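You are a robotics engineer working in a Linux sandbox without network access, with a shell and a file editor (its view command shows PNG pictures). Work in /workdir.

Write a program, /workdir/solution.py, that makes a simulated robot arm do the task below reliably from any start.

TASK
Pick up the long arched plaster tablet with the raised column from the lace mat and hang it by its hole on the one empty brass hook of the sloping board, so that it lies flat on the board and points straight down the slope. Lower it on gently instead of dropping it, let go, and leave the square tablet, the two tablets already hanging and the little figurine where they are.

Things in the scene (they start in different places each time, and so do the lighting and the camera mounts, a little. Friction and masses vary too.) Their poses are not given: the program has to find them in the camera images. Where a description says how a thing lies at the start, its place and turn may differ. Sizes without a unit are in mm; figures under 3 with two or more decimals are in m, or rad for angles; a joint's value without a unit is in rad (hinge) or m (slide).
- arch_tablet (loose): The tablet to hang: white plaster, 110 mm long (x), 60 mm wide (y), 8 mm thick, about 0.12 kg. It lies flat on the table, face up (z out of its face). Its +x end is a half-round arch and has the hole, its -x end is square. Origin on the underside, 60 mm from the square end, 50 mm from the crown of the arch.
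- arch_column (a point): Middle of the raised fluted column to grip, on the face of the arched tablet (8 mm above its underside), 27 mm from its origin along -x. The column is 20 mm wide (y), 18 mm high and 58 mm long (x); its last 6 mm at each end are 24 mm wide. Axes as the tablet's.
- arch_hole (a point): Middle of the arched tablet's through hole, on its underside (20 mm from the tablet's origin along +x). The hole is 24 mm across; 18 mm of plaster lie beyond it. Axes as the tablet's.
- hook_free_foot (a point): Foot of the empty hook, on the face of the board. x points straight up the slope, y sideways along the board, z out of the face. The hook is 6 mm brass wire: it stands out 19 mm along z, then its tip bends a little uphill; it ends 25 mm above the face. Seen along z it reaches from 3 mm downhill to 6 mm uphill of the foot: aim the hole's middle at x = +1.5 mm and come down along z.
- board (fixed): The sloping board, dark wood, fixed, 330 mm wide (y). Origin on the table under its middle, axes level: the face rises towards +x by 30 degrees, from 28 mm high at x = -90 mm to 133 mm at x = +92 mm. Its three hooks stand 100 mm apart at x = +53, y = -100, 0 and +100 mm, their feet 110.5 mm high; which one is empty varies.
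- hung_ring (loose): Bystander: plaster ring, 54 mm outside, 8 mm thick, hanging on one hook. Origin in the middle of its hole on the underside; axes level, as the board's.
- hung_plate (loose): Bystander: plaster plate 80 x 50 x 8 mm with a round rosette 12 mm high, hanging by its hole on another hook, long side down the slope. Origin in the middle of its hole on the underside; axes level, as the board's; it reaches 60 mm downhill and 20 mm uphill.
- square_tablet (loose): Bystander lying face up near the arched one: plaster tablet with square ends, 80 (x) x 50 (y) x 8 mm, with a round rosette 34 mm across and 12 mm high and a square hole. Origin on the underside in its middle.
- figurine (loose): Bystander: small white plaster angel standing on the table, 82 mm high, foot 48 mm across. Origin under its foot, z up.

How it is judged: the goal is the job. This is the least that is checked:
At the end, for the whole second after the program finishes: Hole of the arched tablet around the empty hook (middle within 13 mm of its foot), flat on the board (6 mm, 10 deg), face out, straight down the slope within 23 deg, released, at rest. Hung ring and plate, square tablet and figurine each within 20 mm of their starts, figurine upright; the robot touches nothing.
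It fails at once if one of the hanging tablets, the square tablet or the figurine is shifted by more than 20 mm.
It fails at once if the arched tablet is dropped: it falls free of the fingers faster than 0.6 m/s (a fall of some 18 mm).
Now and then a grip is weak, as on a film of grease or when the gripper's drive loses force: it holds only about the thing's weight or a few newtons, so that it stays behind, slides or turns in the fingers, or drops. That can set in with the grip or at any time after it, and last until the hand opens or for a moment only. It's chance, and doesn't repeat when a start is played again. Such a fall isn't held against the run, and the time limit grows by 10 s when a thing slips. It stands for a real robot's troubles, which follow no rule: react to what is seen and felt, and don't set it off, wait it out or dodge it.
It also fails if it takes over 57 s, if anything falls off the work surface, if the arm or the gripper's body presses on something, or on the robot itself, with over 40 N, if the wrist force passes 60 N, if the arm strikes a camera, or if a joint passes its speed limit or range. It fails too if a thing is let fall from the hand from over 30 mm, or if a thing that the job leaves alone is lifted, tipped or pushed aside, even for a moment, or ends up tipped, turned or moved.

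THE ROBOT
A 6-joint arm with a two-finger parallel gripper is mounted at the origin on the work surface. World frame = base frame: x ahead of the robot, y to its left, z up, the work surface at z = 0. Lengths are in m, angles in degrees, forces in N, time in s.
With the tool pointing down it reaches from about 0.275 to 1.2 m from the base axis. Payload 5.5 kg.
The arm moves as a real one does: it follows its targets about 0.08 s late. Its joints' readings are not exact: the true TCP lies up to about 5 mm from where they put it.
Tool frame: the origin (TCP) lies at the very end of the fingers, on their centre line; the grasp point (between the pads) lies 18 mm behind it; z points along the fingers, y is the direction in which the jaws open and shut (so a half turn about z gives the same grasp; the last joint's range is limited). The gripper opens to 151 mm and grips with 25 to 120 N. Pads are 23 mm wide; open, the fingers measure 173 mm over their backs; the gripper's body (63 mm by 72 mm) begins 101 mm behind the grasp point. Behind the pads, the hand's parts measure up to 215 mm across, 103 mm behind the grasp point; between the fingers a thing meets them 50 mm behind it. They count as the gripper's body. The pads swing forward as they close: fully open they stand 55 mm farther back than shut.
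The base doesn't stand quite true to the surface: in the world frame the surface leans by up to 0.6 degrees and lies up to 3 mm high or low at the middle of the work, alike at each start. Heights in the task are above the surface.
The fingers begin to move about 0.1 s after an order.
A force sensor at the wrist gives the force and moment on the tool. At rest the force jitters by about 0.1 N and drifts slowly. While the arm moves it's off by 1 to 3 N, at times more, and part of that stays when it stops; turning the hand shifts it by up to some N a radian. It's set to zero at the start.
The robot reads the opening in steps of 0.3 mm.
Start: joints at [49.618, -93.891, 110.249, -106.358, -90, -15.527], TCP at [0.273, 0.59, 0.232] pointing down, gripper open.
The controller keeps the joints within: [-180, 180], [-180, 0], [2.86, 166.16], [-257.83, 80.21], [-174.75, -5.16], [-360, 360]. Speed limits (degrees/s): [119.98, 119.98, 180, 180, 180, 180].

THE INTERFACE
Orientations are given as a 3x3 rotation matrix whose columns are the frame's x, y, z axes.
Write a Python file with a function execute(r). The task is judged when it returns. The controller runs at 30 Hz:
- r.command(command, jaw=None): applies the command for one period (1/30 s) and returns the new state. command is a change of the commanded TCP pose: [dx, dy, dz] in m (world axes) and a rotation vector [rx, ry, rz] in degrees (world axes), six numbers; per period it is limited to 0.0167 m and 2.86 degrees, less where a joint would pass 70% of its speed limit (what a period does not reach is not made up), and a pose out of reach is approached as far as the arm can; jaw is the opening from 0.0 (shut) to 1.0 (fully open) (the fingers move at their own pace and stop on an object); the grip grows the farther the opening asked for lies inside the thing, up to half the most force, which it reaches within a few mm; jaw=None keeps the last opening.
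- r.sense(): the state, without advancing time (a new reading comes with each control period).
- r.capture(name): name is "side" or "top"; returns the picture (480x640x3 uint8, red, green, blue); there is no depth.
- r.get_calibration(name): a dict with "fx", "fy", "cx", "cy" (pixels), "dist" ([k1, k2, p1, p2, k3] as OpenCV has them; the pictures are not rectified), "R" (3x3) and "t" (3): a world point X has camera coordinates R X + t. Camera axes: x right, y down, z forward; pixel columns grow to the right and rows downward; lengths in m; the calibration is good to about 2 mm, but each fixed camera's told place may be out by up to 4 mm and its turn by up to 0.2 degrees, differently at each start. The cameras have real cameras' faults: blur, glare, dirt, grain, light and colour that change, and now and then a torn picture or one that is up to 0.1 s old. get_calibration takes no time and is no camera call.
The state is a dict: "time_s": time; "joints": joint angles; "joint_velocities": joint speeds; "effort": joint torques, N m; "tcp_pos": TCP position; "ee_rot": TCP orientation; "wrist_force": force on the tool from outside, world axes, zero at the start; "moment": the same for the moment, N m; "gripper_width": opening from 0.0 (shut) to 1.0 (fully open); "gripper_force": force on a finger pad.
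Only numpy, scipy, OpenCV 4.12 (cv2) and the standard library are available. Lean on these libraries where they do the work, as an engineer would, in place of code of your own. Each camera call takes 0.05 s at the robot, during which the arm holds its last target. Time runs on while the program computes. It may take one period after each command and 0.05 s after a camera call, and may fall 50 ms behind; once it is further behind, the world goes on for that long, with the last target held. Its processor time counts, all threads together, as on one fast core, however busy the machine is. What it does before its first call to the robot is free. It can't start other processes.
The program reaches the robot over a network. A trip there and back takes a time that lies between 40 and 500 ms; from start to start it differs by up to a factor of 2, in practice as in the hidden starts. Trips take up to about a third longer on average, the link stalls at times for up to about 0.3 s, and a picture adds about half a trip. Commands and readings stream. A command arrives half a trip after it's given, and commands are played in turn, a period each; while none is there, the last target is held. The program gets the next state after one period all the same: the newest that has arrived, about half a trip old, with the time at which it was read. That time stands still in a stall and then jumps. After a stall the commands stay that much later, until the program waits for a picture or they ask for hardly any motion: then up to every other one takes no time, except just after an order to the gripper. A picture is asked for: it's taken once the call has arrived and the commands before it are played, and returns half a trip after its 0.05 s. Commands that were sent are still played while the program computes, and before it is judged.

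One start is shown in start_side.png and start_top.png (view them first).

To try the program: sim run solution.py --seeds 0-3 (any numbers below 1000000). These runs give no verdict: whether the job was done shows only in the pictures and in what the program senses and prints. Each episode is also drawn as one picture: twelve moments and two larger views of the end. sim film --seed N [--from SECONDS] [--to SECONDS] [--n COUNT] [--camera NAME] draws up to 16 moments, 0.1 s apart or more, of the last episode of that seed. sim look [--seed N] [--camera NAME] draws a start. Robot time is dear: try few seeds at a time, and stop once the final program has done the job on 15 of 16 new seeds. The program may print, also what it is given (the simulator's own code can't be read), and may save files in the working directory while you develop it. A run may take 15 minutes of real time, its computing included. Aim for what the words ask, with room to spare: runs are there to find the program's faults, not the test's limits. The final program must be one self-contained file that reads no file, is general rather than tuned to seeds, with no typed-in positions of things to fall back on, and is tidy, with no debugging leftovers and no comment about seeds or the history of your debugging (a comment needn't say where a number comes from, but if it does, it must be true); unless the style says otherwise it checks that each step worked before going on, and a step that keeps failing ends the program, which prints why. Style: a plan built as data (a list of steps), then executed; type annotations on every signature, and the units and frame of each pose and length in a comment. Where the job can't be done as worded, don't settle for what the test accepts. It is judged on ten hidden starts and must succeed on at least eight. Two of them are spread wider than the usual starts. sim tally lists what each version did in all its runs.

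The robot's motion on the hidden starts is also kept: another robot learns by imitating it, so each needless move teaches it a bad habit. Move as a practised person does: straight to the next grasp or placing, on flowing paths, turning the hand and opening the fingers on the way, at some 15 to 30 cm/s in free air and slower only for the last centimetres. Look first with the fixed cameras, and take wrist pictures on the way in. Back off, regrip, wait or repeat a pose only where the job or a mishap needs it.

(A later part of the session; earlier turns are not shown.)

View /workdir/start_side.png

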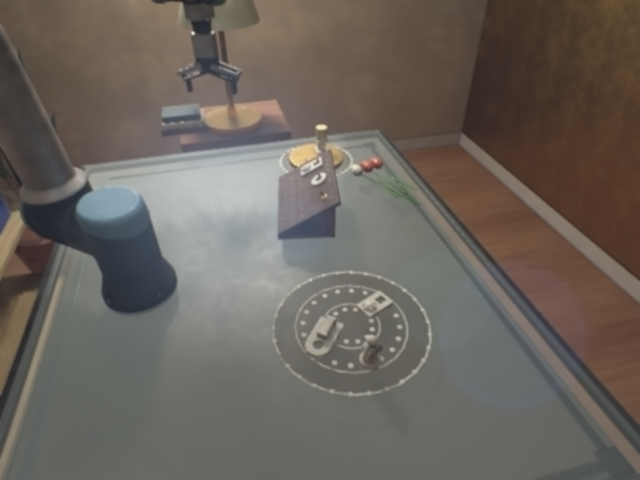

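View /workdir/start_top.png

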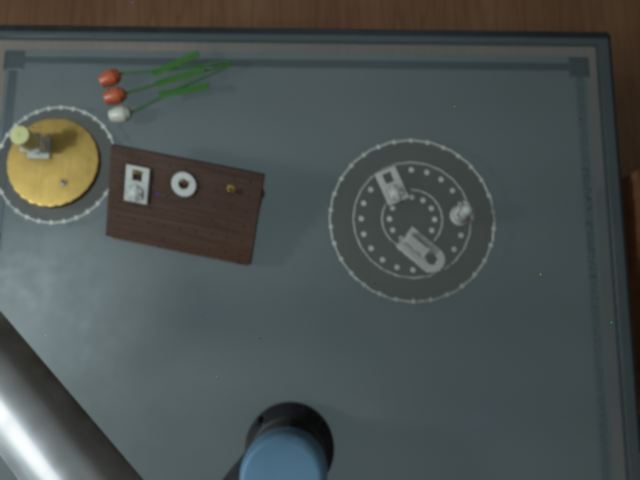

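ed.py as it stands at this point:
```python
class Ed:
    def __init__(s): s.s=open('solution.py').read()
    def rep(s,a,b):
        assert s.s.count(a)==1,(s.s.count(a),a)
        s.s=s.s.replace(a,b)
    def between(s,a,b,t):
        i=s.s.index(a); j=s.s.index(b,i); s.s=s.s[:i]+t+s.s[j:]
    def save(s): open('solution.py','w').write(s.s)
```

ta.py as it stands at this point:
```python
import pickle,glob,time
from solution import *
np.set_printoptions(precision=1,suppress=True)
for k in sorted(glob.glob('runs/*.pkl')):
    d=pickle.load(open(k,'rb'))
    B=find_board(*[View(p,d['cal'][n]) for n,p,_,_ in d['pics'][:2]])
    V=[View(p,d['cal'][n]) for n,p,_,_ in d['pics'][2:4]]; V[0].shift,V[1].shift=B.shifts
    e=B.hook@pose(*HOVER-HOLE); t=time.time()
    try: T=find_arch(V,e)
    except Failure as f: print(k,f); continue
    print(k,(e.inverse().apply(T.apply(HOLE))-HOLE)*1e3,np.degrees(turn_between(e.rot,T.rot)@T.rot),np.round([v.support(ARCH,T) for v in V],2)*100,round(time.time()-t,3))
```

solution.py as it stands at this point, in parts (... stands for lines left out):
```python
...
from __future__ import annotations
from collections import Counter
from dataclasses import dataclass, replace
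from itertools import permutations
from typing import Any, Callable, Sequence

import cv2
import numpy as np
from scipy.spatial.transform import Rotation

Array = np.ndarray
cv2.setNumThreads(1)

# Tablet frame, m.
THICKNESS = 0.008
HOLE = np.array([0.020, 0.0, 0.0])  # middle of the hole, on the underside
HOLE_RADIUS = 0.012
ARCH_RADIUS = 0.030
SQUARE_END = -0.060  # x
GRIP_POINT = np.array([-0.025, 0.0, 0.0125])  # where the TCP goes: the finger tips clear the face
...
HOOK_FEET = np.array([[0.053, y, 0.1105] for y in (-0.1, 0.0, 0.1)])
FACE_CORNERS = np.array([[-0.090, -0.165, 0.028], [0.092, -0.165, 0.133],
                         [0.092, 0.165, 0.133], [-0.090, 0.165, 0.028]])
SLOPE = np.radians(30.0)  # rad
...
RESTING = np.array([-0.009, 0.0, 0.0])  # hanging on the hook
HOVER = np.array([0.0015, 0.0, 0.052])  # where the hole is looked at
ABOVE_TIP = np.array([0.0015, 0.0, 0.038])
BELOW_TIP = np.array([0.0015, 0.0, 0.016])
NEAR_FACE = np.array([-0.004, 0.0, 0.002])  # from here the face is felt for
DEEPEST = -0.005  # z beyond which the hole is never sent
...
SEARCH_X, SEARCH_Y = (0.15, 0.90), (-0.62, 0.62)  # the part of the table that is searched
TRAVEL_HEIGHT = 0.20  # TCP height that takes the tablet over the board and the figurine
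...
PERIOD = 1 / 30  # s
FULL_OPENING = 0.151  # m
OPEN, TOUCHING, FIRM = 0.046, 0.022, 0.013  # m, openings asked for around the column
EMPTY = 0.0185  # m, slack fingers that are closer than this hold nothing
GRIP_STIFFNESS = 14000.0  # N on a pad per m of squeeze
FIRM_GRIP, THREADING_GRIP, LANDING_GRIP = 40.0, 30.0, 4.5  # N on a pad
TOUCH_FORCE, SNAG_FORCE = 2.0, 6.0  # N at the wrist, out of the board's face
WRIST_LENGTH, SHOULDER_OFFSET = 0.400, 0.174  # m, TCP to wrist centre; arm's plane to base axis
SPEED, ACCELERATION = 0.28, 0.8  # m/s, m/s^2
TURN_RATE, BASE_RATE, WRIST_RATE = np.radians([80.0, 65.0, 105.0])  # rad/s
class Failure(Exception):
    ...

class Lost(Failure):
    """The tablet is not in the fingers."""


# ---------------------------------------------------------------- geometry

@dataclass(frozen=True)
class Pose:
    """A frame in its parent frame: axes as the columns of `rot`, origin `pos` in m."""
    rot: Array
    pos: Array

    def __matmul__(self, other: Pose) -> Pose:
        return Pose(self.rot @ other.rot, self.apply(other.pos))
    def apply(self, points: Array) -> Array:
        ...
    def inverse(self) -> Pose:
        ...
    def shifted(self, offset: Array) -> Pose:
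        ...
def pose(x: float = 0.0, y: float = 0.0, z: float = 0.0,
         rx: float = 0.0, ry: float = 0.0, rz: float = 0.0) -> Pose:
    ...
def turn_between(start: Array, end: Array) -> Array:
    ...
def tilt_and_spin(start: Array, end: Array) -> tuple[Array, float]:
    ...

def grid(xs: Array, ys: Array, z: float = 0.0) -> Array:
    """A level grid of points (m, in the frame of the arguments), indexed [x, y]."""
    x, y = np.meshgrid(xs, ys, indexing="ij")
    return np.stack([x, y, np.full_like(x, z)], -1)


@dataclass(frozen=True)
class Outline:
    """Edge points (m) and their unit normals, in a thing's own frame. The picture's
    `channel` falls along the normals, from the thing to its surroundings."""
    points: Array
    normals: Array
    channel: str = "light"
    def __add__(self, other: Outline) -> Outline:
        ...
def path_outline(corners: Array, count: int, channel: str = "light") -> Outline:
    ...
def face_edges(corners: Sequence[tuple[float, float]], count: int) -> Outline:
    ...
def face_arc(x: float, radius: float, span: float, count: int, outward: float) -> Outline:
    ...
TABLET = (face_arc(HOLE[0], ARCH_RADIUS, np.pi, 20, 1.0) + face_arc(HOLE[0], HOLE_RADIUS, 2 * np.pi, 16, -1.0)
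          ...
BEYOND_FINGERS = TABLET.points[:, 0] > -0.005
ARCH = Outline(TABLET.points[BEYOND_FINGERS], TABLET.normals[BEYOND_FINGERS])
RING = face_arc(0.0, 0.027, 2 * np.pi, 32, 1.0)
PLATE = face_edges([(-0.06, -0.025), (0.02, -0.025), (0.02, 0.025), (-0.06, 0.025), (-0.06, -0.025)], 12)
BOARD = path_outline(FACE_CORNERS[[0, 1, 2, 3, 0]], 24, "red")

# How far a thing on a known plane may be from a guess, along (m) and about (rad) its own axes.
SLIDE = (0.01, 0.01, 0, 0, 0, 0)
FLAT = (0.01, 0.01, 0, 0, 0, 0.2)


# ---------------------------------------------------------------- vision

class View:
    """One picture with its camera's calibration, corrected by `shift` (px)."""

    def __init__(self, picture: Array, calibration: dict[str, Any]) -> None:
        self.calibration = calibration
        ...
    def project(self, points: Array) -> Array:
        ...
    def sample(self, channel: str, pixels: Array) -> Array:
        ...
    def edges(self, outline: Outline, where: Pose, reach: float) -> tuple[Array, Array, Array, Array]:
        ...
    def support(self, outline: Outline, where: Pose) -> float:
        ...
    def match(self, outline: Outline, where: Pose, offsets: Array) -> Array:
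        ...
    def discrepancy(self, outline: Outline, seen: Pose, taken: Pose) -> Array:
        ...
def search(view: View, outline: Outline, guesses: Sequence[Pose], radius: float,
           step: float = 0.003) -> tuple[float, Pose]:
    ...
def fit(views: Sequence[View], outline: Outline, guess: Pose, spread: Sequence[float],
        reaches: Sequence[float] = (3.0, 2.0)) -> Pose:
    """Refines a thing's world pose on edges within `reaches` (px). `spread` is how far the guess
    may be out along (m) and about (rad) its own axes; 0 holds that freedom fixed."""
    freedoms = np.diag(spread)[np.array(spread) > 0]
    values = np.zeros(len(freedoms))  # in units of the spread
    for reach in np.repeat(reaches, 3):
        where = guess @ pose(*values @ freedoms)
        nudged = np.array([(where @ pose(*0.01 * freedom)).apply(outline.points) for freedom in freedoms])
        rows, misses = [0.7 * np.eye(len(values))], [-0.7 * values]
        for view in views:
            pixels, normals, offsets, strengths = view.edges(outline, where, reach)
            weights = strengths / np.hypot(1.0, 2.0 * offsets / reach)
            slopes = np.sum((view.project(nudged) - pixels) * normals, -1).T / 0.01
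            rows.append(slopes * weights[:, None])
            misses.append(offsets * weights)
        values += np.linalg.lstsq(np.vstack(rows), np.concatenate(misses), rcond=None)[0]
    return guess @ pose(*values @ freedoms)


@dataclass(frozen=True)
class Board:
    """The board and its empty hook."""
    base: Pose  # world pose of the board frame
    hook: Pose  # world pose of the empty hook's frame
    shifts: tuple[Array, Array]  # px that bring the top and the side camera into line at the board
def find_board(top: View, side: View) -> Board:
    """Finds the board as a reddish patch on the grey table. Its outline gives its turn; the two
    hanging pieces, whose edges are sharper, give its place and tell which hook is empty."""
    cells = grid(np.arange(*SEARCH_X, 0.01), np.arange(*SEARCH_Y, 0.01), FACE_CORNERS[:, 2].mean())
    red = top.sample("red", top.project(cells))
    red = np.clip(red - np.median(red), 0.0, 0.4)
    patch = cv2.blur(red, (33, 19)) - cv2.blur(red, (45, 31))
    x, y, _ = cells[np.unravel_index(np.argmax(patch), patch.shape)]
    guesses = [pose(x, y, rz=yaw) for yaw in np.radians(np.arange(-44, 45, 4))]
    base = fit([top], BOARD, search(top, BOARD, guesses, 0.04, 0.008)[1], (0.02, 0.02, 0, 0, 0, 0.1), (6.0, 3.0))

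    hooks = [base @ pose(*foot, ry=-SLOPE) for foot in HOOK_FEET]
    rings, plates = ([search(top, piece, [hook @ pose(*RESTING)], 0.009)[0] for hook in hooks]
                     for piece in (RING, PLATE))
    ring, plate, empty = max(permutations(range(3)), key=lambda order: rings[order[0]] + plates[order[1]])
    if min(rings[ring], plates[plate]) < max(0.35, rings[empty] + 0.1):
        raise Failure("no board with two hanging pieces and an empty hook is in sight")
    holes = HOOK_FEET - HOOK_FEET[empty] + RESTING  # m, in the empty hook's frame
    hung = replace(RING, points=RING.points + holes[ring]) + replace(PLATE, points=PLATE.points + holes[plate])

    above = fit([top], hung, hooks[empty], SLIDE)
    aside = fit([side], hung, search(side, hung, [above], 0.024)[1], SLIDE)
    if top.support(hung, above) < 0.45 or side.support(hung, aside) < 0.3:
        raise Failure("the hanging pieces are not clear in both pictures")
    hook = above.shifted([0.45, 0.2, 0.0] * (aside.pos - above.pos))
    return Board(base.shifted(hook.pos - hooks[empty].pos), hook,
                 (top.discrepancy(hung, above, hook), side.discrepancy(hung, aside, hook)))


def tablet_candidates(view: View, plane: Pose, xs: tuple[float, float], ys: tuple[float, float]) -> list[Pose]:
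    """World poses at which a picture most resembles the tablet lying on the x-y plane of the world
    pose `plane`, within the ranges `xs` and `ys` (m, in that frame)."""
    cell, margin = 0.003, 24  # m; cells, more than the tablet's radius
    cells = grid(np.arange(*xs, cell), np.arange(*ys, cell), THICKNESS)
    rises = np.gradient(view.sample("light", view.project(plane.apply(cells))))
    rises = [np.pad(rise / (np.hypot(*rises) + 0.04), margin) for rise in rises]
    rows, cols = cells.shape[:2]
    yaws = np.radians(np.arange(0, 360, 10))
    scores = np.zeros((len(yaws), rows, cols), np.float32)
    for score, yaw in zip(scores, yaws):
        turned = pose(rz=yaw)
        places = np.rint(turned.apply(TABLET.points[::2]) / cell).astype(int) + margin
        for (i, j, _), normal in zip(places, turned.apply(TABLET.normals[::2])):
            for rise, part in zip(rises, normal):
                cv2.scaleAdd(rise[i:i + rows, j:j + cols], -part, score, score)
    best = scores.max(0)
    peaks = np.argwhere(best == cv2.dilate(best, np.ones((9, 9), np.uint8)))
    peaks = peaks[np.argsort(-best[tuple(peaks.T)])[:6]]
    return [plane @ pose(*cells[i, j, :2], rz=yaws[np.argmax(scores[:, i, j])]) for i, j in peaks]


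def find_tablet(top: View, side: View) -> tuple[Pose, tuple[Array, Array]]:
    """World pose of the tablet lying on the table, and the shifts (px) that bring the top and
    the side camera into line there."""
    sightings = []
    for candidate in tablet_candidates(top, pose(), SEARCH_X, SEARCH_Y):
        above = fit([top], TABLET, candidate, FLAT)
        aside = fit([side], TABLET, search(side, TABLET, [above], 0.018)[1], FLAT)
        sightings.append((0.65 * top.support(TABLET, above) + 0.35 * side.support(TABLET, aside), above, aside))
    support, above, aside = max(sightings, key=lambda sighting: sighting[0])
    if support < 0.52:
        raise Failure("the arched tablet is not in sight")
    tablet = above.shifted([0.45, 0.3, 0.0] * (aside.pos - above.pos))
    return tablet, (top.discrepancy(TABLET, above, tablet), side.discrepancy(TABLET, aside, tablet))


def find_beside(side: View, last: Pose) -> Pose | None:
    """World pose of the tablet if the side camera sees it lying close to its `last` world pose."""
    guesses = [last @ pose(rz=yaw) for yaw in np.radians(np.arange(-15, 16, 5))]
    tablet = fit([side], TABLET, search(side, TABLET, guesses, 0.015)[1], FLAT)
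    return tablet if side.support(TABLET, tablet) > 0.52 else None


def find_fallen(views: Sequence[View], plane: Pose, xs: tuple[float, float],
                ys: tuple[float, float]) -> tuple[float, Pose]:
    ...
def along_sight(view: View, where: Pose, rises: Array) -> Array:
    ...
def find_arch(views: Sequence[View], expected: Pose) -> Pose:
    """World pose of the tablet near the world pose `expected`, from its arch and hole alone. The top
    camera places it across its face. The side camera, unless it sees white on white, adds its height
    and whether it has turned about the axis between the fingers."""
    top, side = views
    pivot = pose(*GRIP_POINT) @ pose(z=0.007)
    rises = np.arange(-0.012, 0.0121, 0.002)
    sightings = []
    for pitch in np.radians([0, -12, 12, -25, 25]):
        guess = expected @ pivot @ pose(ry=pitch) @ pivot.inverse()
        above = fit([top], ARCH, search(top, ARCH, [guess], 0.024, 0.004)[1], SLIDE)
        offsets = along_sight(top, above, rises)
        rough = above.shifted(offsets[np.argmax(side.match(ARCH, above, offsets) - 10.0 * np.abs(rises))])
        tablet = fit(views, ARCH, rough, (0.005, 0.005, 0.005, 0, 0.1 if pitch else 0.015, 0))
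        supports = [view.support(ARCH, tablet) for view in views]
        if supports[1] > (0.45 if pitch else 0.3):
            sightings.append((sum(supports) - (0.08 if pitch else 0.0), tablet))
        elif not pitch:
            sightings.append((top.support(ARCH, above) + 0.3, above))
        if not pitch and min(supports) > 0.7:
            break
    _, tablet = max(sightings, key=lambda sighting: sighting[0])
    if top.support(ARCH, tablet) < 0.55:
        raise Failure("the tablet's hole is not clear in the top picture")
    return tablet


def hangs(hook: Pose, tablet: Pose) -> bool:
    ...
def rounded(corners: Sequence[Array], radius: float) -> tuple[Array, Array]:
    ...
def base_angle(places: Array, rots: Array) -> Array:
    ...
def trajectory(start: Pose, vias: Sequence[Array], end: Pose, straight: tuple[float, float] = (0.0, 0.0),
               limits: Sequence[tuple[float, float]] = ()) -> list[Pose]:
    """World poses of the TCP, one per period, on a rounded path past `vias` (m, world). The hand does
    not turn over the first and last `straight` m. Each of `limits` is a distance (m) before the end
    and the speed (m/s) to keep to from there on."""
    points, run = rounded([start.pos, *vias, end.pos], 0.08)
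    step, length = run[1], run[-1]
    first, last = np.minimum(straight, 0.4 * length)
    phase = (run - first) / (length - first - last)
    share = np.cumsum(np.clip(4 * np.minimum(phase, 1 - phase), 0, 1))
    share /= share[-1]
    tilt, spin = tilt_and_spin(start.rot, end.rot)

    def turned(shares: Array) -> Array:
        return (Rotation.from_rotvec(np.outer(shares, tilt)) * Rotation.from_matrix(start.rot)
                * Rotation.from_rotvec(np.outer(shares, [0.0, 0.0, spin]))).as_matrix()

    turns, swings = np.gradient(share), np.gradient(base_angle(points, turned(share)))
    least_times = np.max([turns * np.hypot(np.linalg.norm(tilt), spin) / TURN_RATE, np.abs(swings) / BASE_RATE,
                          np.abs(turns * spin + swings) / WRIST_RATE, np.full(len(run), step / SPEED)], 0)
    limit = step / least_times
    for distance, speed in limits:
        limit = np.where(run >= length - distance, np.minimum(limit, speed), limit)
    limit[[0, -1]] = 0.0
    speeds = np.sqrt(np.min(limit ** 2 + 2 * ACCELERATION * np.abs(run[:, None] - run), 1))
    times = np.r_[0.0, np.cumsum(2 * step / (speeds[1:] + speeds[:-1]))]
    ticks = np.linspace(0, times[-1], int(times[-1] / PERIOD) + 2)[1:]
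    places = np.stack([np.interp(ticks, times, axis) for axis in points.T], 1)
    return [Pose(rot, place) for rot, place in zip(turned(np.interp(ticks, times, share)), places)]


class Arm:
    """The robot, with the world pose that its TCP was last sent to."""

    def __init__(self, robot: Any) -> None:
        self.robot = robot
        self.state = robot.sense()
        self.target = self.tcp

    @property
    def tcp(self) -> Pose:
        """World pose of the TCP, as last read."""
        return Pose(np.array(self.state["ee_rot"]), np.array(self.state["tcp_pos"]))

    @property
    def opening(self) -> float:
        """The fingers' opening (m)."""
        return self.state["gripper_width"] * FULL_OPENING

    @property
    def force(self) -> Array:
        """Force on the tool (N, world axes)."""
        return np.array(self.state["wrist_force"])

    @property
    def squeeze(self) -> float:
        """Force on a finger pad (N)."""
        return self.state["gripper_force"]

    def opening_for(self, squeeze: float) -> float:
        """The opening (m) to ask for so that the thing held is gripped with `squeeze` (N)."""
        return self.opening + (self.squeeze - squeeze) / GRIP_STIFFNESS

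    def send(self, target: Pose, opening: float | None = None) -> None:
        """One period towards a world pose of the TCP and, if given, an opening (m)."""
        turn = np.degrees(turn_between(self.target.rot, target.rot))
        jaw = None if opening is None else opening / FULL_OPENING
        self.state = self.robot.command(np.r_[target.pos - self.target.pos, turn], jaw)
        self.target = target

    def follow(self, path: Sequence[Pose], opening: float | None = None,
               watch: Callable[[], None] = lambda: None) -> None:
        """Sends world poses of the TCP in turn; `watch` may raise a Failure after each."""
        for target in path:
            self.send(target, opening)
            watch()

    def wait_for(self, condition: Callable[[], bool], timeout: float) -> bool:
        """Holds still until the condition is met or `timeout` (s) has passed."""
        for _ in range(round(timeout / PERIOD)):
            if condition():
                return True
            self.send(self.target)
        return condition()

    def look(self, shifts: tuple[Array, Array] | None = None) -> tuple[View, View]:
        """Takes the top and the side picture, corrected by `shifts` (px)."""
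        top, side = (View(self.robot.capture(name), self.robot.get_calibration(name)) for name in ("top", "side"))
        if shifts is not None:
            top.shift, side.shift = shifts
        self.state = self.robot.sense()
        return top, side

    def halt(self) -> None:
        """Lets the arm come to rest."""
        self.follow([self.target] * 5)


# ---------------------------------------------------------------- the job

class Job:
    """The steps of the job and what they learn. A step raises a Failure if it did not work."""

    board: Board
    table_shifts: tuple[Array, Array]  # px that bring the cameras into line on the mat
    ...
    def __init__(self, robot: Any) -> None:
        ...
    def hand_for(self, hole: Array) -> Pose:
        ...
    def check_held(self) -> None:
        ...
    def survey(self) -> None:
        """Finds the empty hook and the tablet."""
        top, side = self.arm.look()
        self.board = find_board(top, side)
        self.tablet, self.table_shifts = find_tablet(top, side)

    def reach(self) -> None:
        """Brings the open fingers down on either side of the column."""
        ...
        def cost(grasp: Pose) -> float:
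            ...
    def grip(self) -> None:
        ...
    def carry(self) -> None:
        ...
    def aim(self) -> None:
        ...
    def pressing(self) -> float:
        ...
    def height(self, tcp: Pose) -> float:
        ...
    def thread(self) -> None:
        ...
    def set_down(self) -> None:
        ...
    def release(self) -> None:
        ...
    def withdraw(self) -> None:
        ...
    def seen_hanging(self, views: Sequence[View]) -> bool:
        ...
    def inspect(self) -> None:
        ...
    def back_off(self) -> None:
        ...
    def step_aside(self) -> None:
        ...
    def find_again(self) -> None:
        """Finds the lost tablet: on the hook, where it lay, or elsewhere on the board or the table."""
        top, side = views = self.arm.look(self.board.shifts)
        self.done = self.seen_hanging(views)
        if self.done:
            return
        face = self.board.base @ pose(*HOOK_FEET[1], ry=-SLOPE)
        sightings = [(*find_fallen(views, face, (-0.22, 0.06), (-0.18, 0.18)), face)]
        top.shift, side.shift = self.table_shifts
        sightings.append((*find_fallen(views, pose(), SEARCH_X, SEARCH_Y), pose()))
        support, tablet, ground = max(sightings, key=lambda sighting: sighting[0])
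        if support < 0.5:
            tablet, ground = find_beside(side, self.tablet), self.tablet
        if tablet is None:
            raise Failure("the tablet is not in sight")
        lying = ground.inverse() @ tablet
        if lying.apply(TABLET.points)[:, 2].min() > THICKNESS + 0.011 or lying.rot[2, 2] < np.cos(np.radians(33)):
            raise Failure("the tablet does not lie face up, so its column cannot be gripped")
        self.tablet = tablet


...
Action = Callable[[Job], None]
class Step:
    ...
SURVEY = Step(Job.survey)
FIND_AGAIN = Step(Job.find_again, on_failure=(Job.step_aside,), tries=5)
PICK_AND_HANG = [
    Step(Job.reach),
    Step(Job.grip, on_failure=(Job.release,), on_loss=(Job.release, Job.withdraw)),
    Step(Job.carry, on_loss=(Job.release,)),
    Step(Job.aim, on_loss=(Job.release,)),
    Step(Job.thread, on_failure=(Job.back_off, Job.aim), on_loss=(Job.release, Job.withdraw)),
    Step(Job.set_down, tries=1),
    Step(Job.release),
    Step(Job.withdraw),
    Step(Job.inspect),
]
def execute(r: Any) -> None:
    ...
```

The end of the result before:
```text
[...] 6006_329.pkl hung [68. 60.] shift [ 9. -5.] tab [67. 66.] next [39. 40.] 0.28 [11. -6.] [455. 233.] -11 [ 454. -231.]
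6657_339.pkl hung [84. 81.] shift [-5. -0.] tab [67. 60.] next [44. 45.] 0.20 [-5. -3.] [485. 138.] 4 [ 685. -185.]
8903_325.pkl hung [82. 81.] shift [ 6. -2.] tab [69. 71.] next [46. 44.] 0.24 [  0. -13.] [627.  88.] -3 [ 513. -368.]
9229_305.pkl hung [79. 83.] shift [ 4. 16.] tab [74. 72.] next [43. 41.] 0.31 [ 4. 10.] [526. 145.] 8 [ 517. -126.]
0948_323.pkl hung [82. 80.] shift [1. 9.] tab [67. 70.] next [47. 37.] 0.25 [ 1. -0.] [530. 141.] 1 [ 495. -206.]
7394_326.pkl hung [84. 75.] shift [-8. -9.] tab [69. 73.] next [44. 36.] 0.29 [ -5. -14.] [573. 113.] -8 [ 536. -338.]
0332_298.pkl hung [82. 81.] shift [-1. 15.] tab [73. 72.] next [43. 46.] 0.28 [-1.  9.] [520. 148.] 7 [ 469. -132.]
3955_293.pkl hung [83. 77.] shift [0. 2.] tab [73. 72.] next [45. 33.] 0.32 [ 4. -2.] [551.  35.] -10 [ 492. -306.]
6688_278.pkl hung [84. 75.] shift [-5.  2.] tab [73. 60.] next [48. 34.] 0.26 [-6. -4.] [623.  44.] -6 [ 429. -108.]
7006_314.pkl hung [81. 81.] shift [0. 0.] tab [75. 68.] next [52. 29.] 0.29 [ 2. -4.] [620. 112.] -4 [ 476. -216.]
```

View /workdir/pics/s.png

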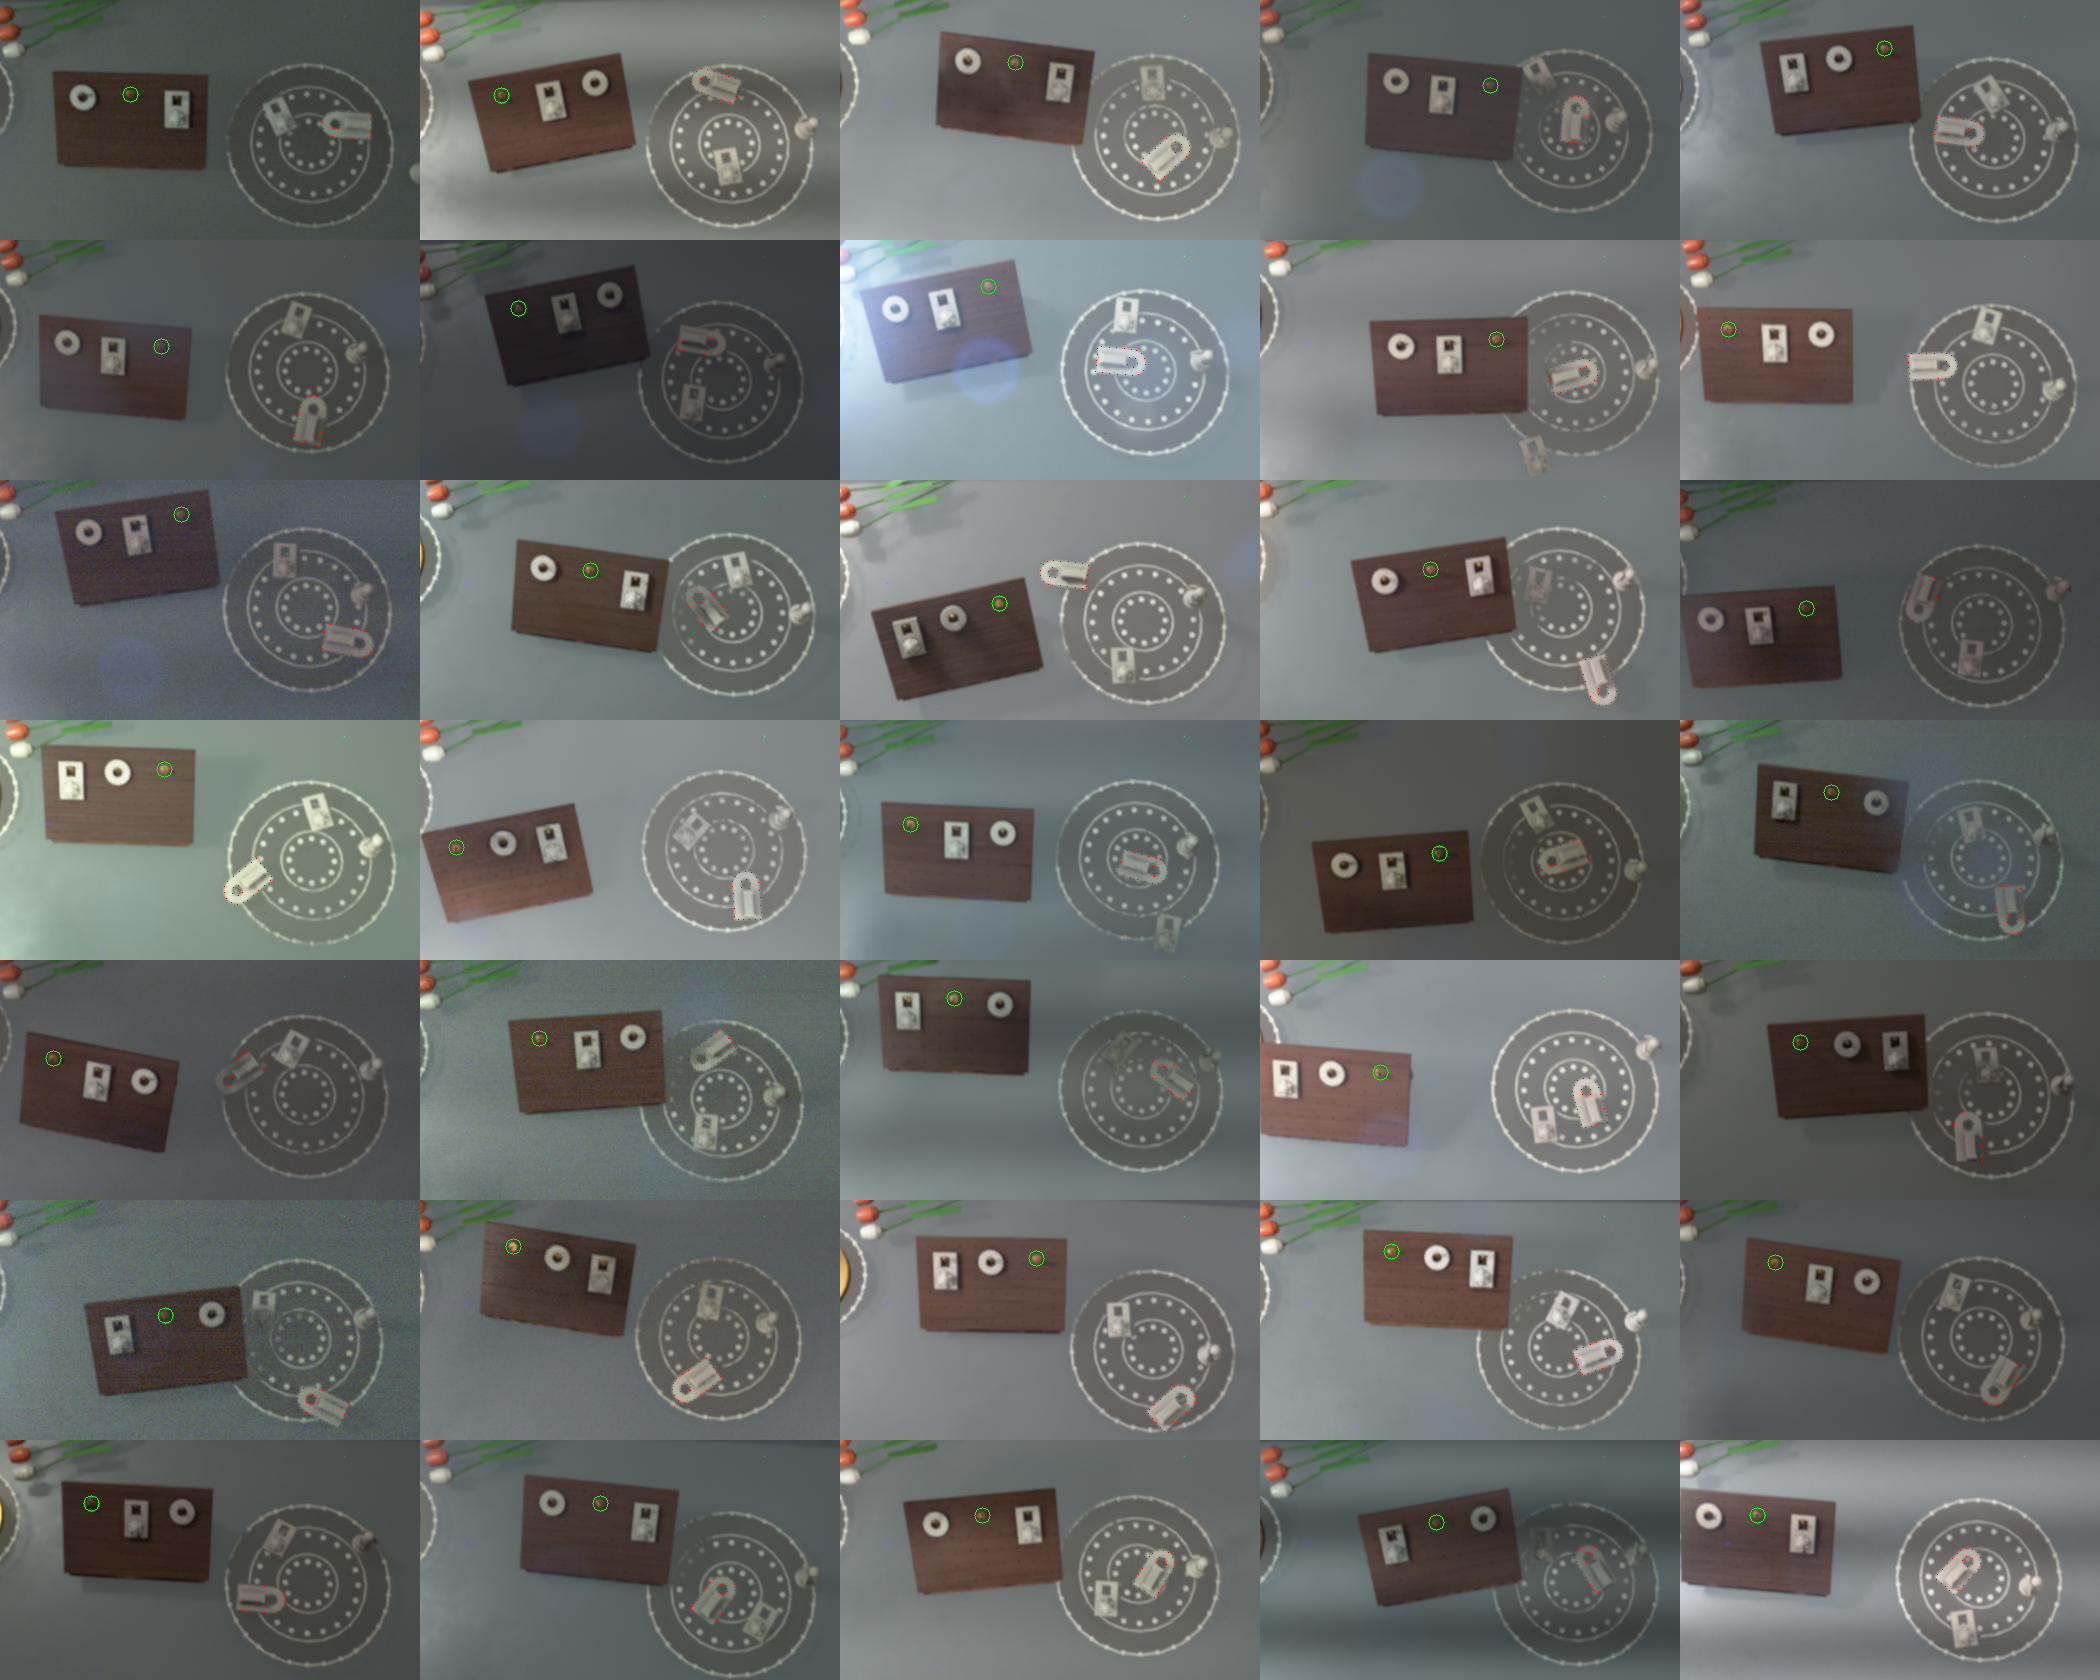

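```bash
cd /workdir; python3 - <<'E'
import pickle
from solution import *
R=[]
for k in ('780111','541784'):
    d=pickle.load(open(f'sv/{k}.pkl','rb'));V=[View(p,d['cal'][n]) for n,p,_,_ in d['pics']]
    B=find_board(*V); im=cv2.resize(d['pics'][1][1][120:300,250:450],None,fx=4,fy=4,interpolation=cv2.INTER_CUBIC)
    for q in (V[1].project(B.base.apply(np.vstack([BOARD.points,HOOK_FEET])))-[249.5,119.5])*4: cv2.circle(im,tuple(q.astype(int)),2,(0,255,0),-1)
    R.append(im)
cv2.imwrite('pics/h.png',np.hstack(R)[:,:,::-1])
E
```

View /workdir/pics/h.png

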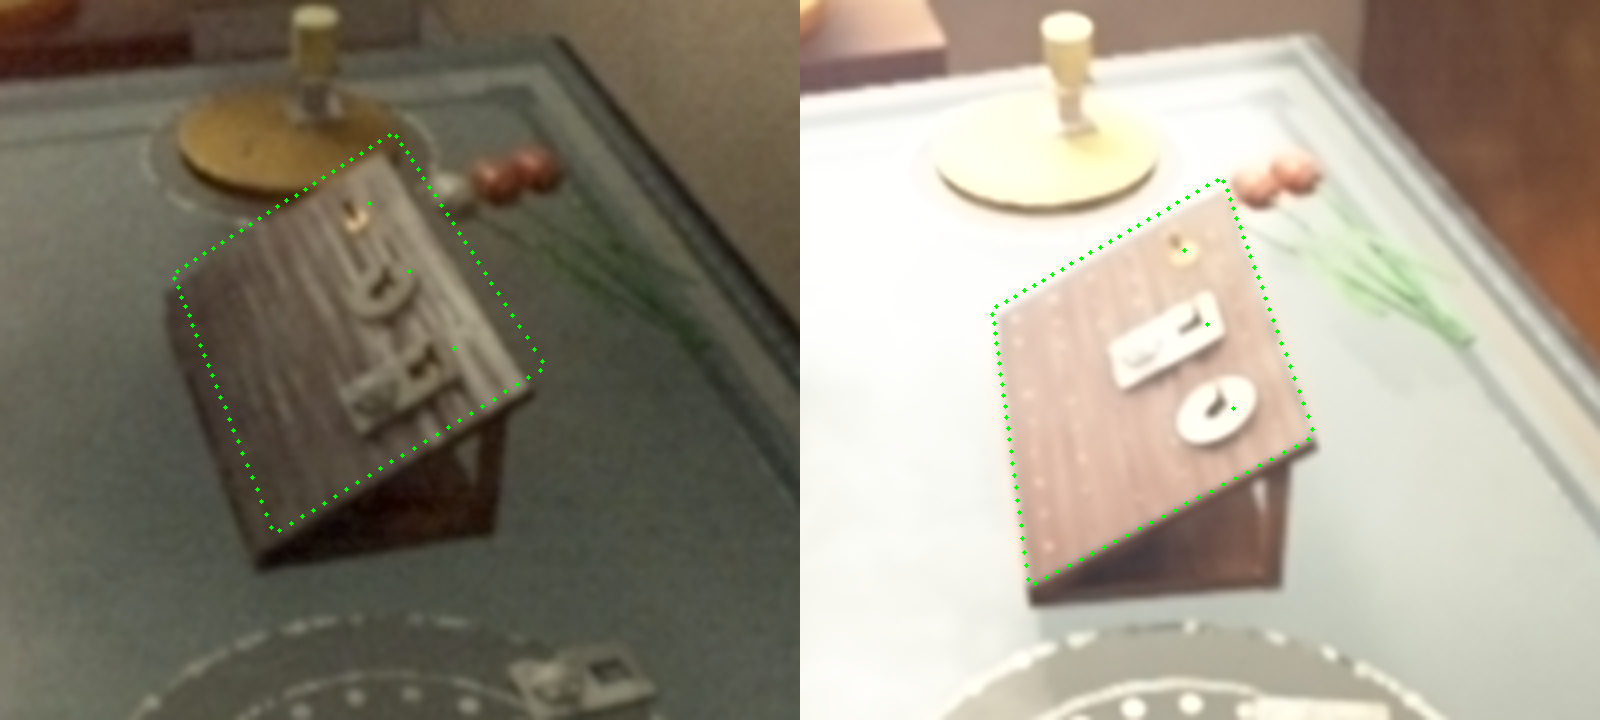

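```bash
cd /workdir; python3 - <<'E'
from ed import Ed
e=Ed()
e.rep('''@dataclass(frozen=True)
class Board:''','''def reconcile(top: View, side: View, outline: Outline, above: Pose, spread: Sequence[float]) -> tuple[Pose, Shifts]:
    """For a thing that the top camera sees at the world pose `above`: its world pose by both cameras,
    and the shifts that bring them into line there. An unclear side picture changes nothing."""
    aside = fit([side], outline, search(side, outline, [above], 0.021)[1], spread)
    if side.support(outline, aside) < CLEAR:
        return above, (top.shift, side.shift)
    both = above.shifted(SIDE_WEIGHT * (aside.pos - above.pos))
    return both, (top.discrepancy(outline, above, both), side.discrepancy(outline, aside, both))


@dataclass(frozen=True)
class Board:''')
e.between("    aside = fit([side], hung","def tablet_candidates",'''    if top.support(hung, above) < CLEAR:
        raise Failure("the hanging pieces are not clear in the top picture")
    hook, shifts = reconcile(top, side, hung, above, SLIDE)
    return Board(base.shifted(hook.pos - hooks[empty].pos), hook, shifts)


''')
e.between("def find_tablet(","def find_beside",'''def find_tablet(top: View, side: View) -> tuple[Pose, Shifts]:
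    """World pose of the tablet lying on the table, and the shifts that bring the cameras into line there."""
    sightings = []
    for candidate in tablet_candidates(top, pose(), SEARCH_X, SEARCH_Y):
        above = fit([top], TABLET, candidate, FLAT)
        aside = fit([side], TABLET, search(side, TABLET, [above], 0.018)[1], FLAT)
        sightings.append((0.6 * top.support(TABLET, above) + 0.4 * side.support(TABLET, aside), above))
    (runner_up, _), (support, above) = sorted(sightings, key=lambda sighting: sighting[0])[-2:]
    if support < CLEAR and support < runner_up + 0.05:
        raise Failure("the arched tablet is not in sight")
    return reconcile(top, side, TABLET, above, FLAT)


''')
e.rep('''Array = np.ndarray
''','''Array = np.ndarray
Shifts = tuple[Array, Array]  # px, corrections to the top and the side camera's calibration
''')
e.rep("shifts: tuple[Array, Array]  # px that bring the top and the side camera into line at the board","shifts: Shifts  # bring the cameras into line at the board")
e.rep("table_shifts: tuple[Array, Array]  # px that bring","table_shifts: Shifts  # bring")
e.rep("shifts: tuple[Array, Array] | None","shifts: Shifts | None")
e.rep('''FLAT = (0.01, 0.01, 0, 0, 0, 0.2)
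''','''FLAT = (0.01, 0.01, 0, 0, 0, 0.2)
CLEAR = 0.5  # support from which a picture is taken to show a thing
SIDE_WEIGHT = np.array([0.45, 0.25, 0.0])  # the side camera's say in a place, along the world axes
''')
e.rep('''        self.board = find_board(top, side)
        self.tablet, self.table_shifts = find_tablet(top, side)
''','''        self.tablet, self.table_shifts = find_tablet(top, side)
        top.shift, side.shift = self.table_shifts
        self.board = find_board(top, side)
''')
e.rep("if supports[1] > (0.45 if pitch else 0.3):","if supports[1] > CLEAR:")
e.rep("above) + 0.3, above))","above) + CLEAR, above))")
e.rep("top.support(ARCH, tablet) < 0.55","top.support(ARCH, tablet) < CLEAR")
e.rep("tablet) > 0.52 else","tablet) > CLEAR else")
e.rep("if support < 0.5:","if support < CLEAR:")
e.save()
E
python3 - <<'E'
import pickle,glob
from solution import *
np.set_printoptions(precision=1,suppress=True,linewidth=200)
for k in sorted(glob.glob('sv/*.pkl'))+sorted(glob.glob('runs/*.pkl')):
    d=pickle.load(open(k,'rb'));V=[View(p,d['cal'][n]) for n,p,_,_ in d['pics'][:2]]
    T,sh=find_tablet(*V);V[0].shift,V[1].shift=sh;B=find_board(*V); o=''
    if 'runs' in k and '54246' not in k:
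        W=[View(p,d['cal'][n]) for n,p,_,_ in d['pics'][2:4]]; W[0].shift,W[1].shift=B.shifts; e=B.hook@pose(*HOVER-HOLE); A=find_arch(W,e)
        o=((e.inverse().apply(A.apply(HOLE))-HOLE)*1e3,np.degrees(turn_between(e.rot,A.rot)@A.rot)[1].round())
    print(k[-12:],(B.shifts[1]-B.shifts[0])-(sh[1]-sh[0]),*o,end=' | ')
E
cat > inj.py <<'E'

_n=[0]
_carry=PICK_AND_HANG[2].action
def carry(job):
    _n[0]+=1
    if _n[0]>1: return _carry(job)
    arm=job.arm; b=job.board.base; inv=job.held.inverse(); s=arm.target
    if MODE=='table': T=b@pose(-.19,-.1,.003,rz=2.)
    if MODE=='board': T=b@pose(*HOOK_FEET[1],ry=-SLOPE)@pose(-.115,-.03,.005,rz=1.3)
    if MODE=='lean': T=b@pose(-.115,-.06,.028,ry=-.33)
    if MODE=='crooked': T=job.board.hook@pose(-.06,0,.006,rz=.1)@pose(-.02)
    G=T@inv
    arm.follow(trajectory(s,[np.r_[s.pos[:2],.2],np.r_[G.pos[:2],.2]],G,(.1,.05),[(.02,.04)]))
    arm.halt(); job.release(); job.withdraw(); arm.halt()
    raise Lost('injected')
object.__setattr__(PICK_AND_HANG[2],'action',carry)
E
for m in table:24 board:25 lean:26; do (cat solution.py; echo "MODE='${m%:*}'"; cat inj.py rec.py) > dev.py; sim run dev.py --seeds ${m#*:}; done
```

```text
v/131069.pkl [-0.5  0.4] | v/155478.pkl [0.6 0.4] | v/173343.pkl [0.3 0.4] | v/206094.pkl [0.8 0.9] | v/211128.pkl [0.5 0.2] | v/222348.pkl [-0.2  0.8] | v/260748.pkl [0.6 0.4] | v/289219.pkl [-0.3  0.4] | v/302364.pkl [0.2 0.7] | v/308491.pkl [-0.1  0.6] | v/310339.pkl [ 0.2 -0. ] | v/329505.pkl [0.6 0.6] | v/360614.pkl [0.7 0.7] | v/363845.pkl [-0.3 -0.5] | v/373547.pkl [0.9 1.5] | v/386013.pkl [ 0. -0.] | v/389931.pkl [0.8 0.6] | v/391898.pkl [ 0.2 -0.2] | v/443519.pkl [-0.1  1.4] | v/452273.pkl [ 0.6 -1.1] | v/456315.pkl [ 0.2 -0.1] | v/471162.pkl [0.8 1.2] | v/474306.pkl [0.9 0.9] | sv/47704.pkl [0.1 0.5] | v/481956.pkl [0.5 0.9] | v/508862.pkl [0.7 0.8] | v/516108.pkl [0.3 1.4] | v/525341.pkl [-0.2  0.5] | v/537513.pkl [-0.1 -0.1] | v/541784.pkl [1.  0.5] | v/576548.pkl [0.2 1.2] | v/587672.pkl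 [0.3 0.7] | v/589092.pkl [0.7 1.9] | sv/69645.pkl [ 0.6 -0.1] | v/723546.pkl [1.4 1.3] | v/780111.pkl [0.  0.8] | ns/18385.pkl [0.  0.2] [6.9 6.1 2.6] -0.0 | 2439_311.pkl [0.1 0.9] [13.9  3.1 -0.4] -0.0 | uns/2888.pkl [-0.1  0.5] [ 0.7  5.4 -2.1] -0.0 | 8883_280.pkl [ 0.  -0.1] [1.7 5.6 1.3] 0.0 | 0506_340.pkl [-0.2  0.4] [-0.4  4.6  2.3] -0.0 | 4317_326.pkl [0.6 0.5] [10.2  4.6  1.3] 0.0 | ns/34602.pkl [1.1 1.2] [ 7.6 -0.3  0.9] -0.0 | 9100_294.pkl [ 0.  -0.2] [11.1  4.   1.5] 0.0 | ns/39782.pkl [0.3 0.7] [ 6.9  3.6 -5.7] 0.0 | 2917_335.pkl [0.5 0.1] [1.2 4.2 2.4] -0.0 | /507_251.pkl [-0.1  0.6] [3.8 2.  0. ] 0.0 | 1900_303.pkl [ 0.  -0.2] [-1.   6.   1.2] 0.0 | 2137_328.pkl [-0.5  0.8] [2.  5.1 3.6] 0.0 | 4246_407.pkl [-0.1  0.9] | 6006_329.pkl [0.1 0.6] [ 4.   0.9 -0. ] 0.0 | 6657_339.pkl [0.1 0.3] [3.4 1.3 1.7] -0.0 | 8903_325.pkl [1.4 1.1] [4.4 0.9 2.3] 0.0 | 9229_305.pkl [0.2 0.7] [ 0.1  5.3 -0. ] 0.0 | 0948_323.pkl [0.5 1.4] [ 2.7 -1.3  1.6] -0.0 | 7394_326.pkl [-0.2  0.7] [1.8 2.7 1.1] -0.0 | 0332_298.pkl [0.2 0.7] [ 4.9 -0.7  0.6] -0.0 | 3955_293.pkl [-0.4  0.8] [1.7 0.3 3.5] 0.0 | 6688_278.pkl [0.6 0.7] [2.6 1.8 0.5] -0.0 | 7006_314.pkl [-0.   0.8] [ 6.  -0.9  1.2] 0.0 | seed 24: stopped at 5.12 s: the force at the wrist passed 60 N (5.12 s, 0.28 s of it while the program computed)
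  peaks (forces smoothed over 0.04 s; joint_speed as a share of its limit): {'wrist_N': 60.46, 'joint_speed': 0.4}
  printed:
    KEY 30688_124 place peak 2 min grip 99
seed 24 drawn, picture: /workdir/pics/film_79_24.png
1 run
seed 25: ran (23.34 s, 0.53 s of it while the program computed)
  peaks (forces smoothed over 0.04 s; joint_speed as a share of its limit): {'wrist_N': 21.7, 'joint_speed': 0.54}
  printed:
    carry: injected
      fallen 0.48 [522.9, 170.3, 87.2] [-46.0, 1.5, 171.7]
      fallen 0.37 [563.5, 187.2, -10.3] [22.2, 23.7, 3.8]
    find_again: the tablet is not in sight
      fallen 0.41 [532.7, 163.6, 93.0] [-1.2, -30.0, -1.5]
      fallen 0.62 [364.3, 149.6, 0.0] [0.0, 0.0, 95.2]
      arch [1.2, 2.9, 0.6] 0.1 [0.8, 0.6]
      touch 0.2 3.8N grip 8.1
      arch [-1.0, 0.9, -1.2] 0.2 [0.8, 0.79]
    The tablet hangs on the hook.
    KEY 32077_555 place peak 23 min grip 55
seed 25 drawn, picture: /workdir/pics/film_80_25.png
1 run
seed 26: ran (23.64 s, 0.63 s of it while the program computed)
  peaks (forces smoothed over 0.04 s; joint_speed as a share of its limit): {'wrist_N': 17.46, 'joint_speed': 0.58}
  printed:
    carry: injected
      fallen 0.48 [464.0, 151.1, 21.6] [5.6, -17.9, 3.1]
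      fallen 0.42 [461.2, 149.3, 30.2] [1.1, 0.5, 4.3]
    find_again: the tablet is not in sight
      fallen 0.52 [464.0, 150.5, 22.1] [4.9, -17.1, 5.0]
      fallen 0.53 [464.7, 150.1, 21.6] [3.8, -16.4, 5.1]
      arch [-0.7, 1.2, -3.0] -0.3 [0.78, 0.64]
      touch 2.7 2.9N grip 12.1
      arch [0.3, -0.1, 0.7] -0.2 [0.8, 0.71]
    The tablet hangs on the hook.
    KEY 44473_554 place peak 5 min grip 5
seed 26 drawn, picture: /workdir/pics/film_81_26.png
1 run
```

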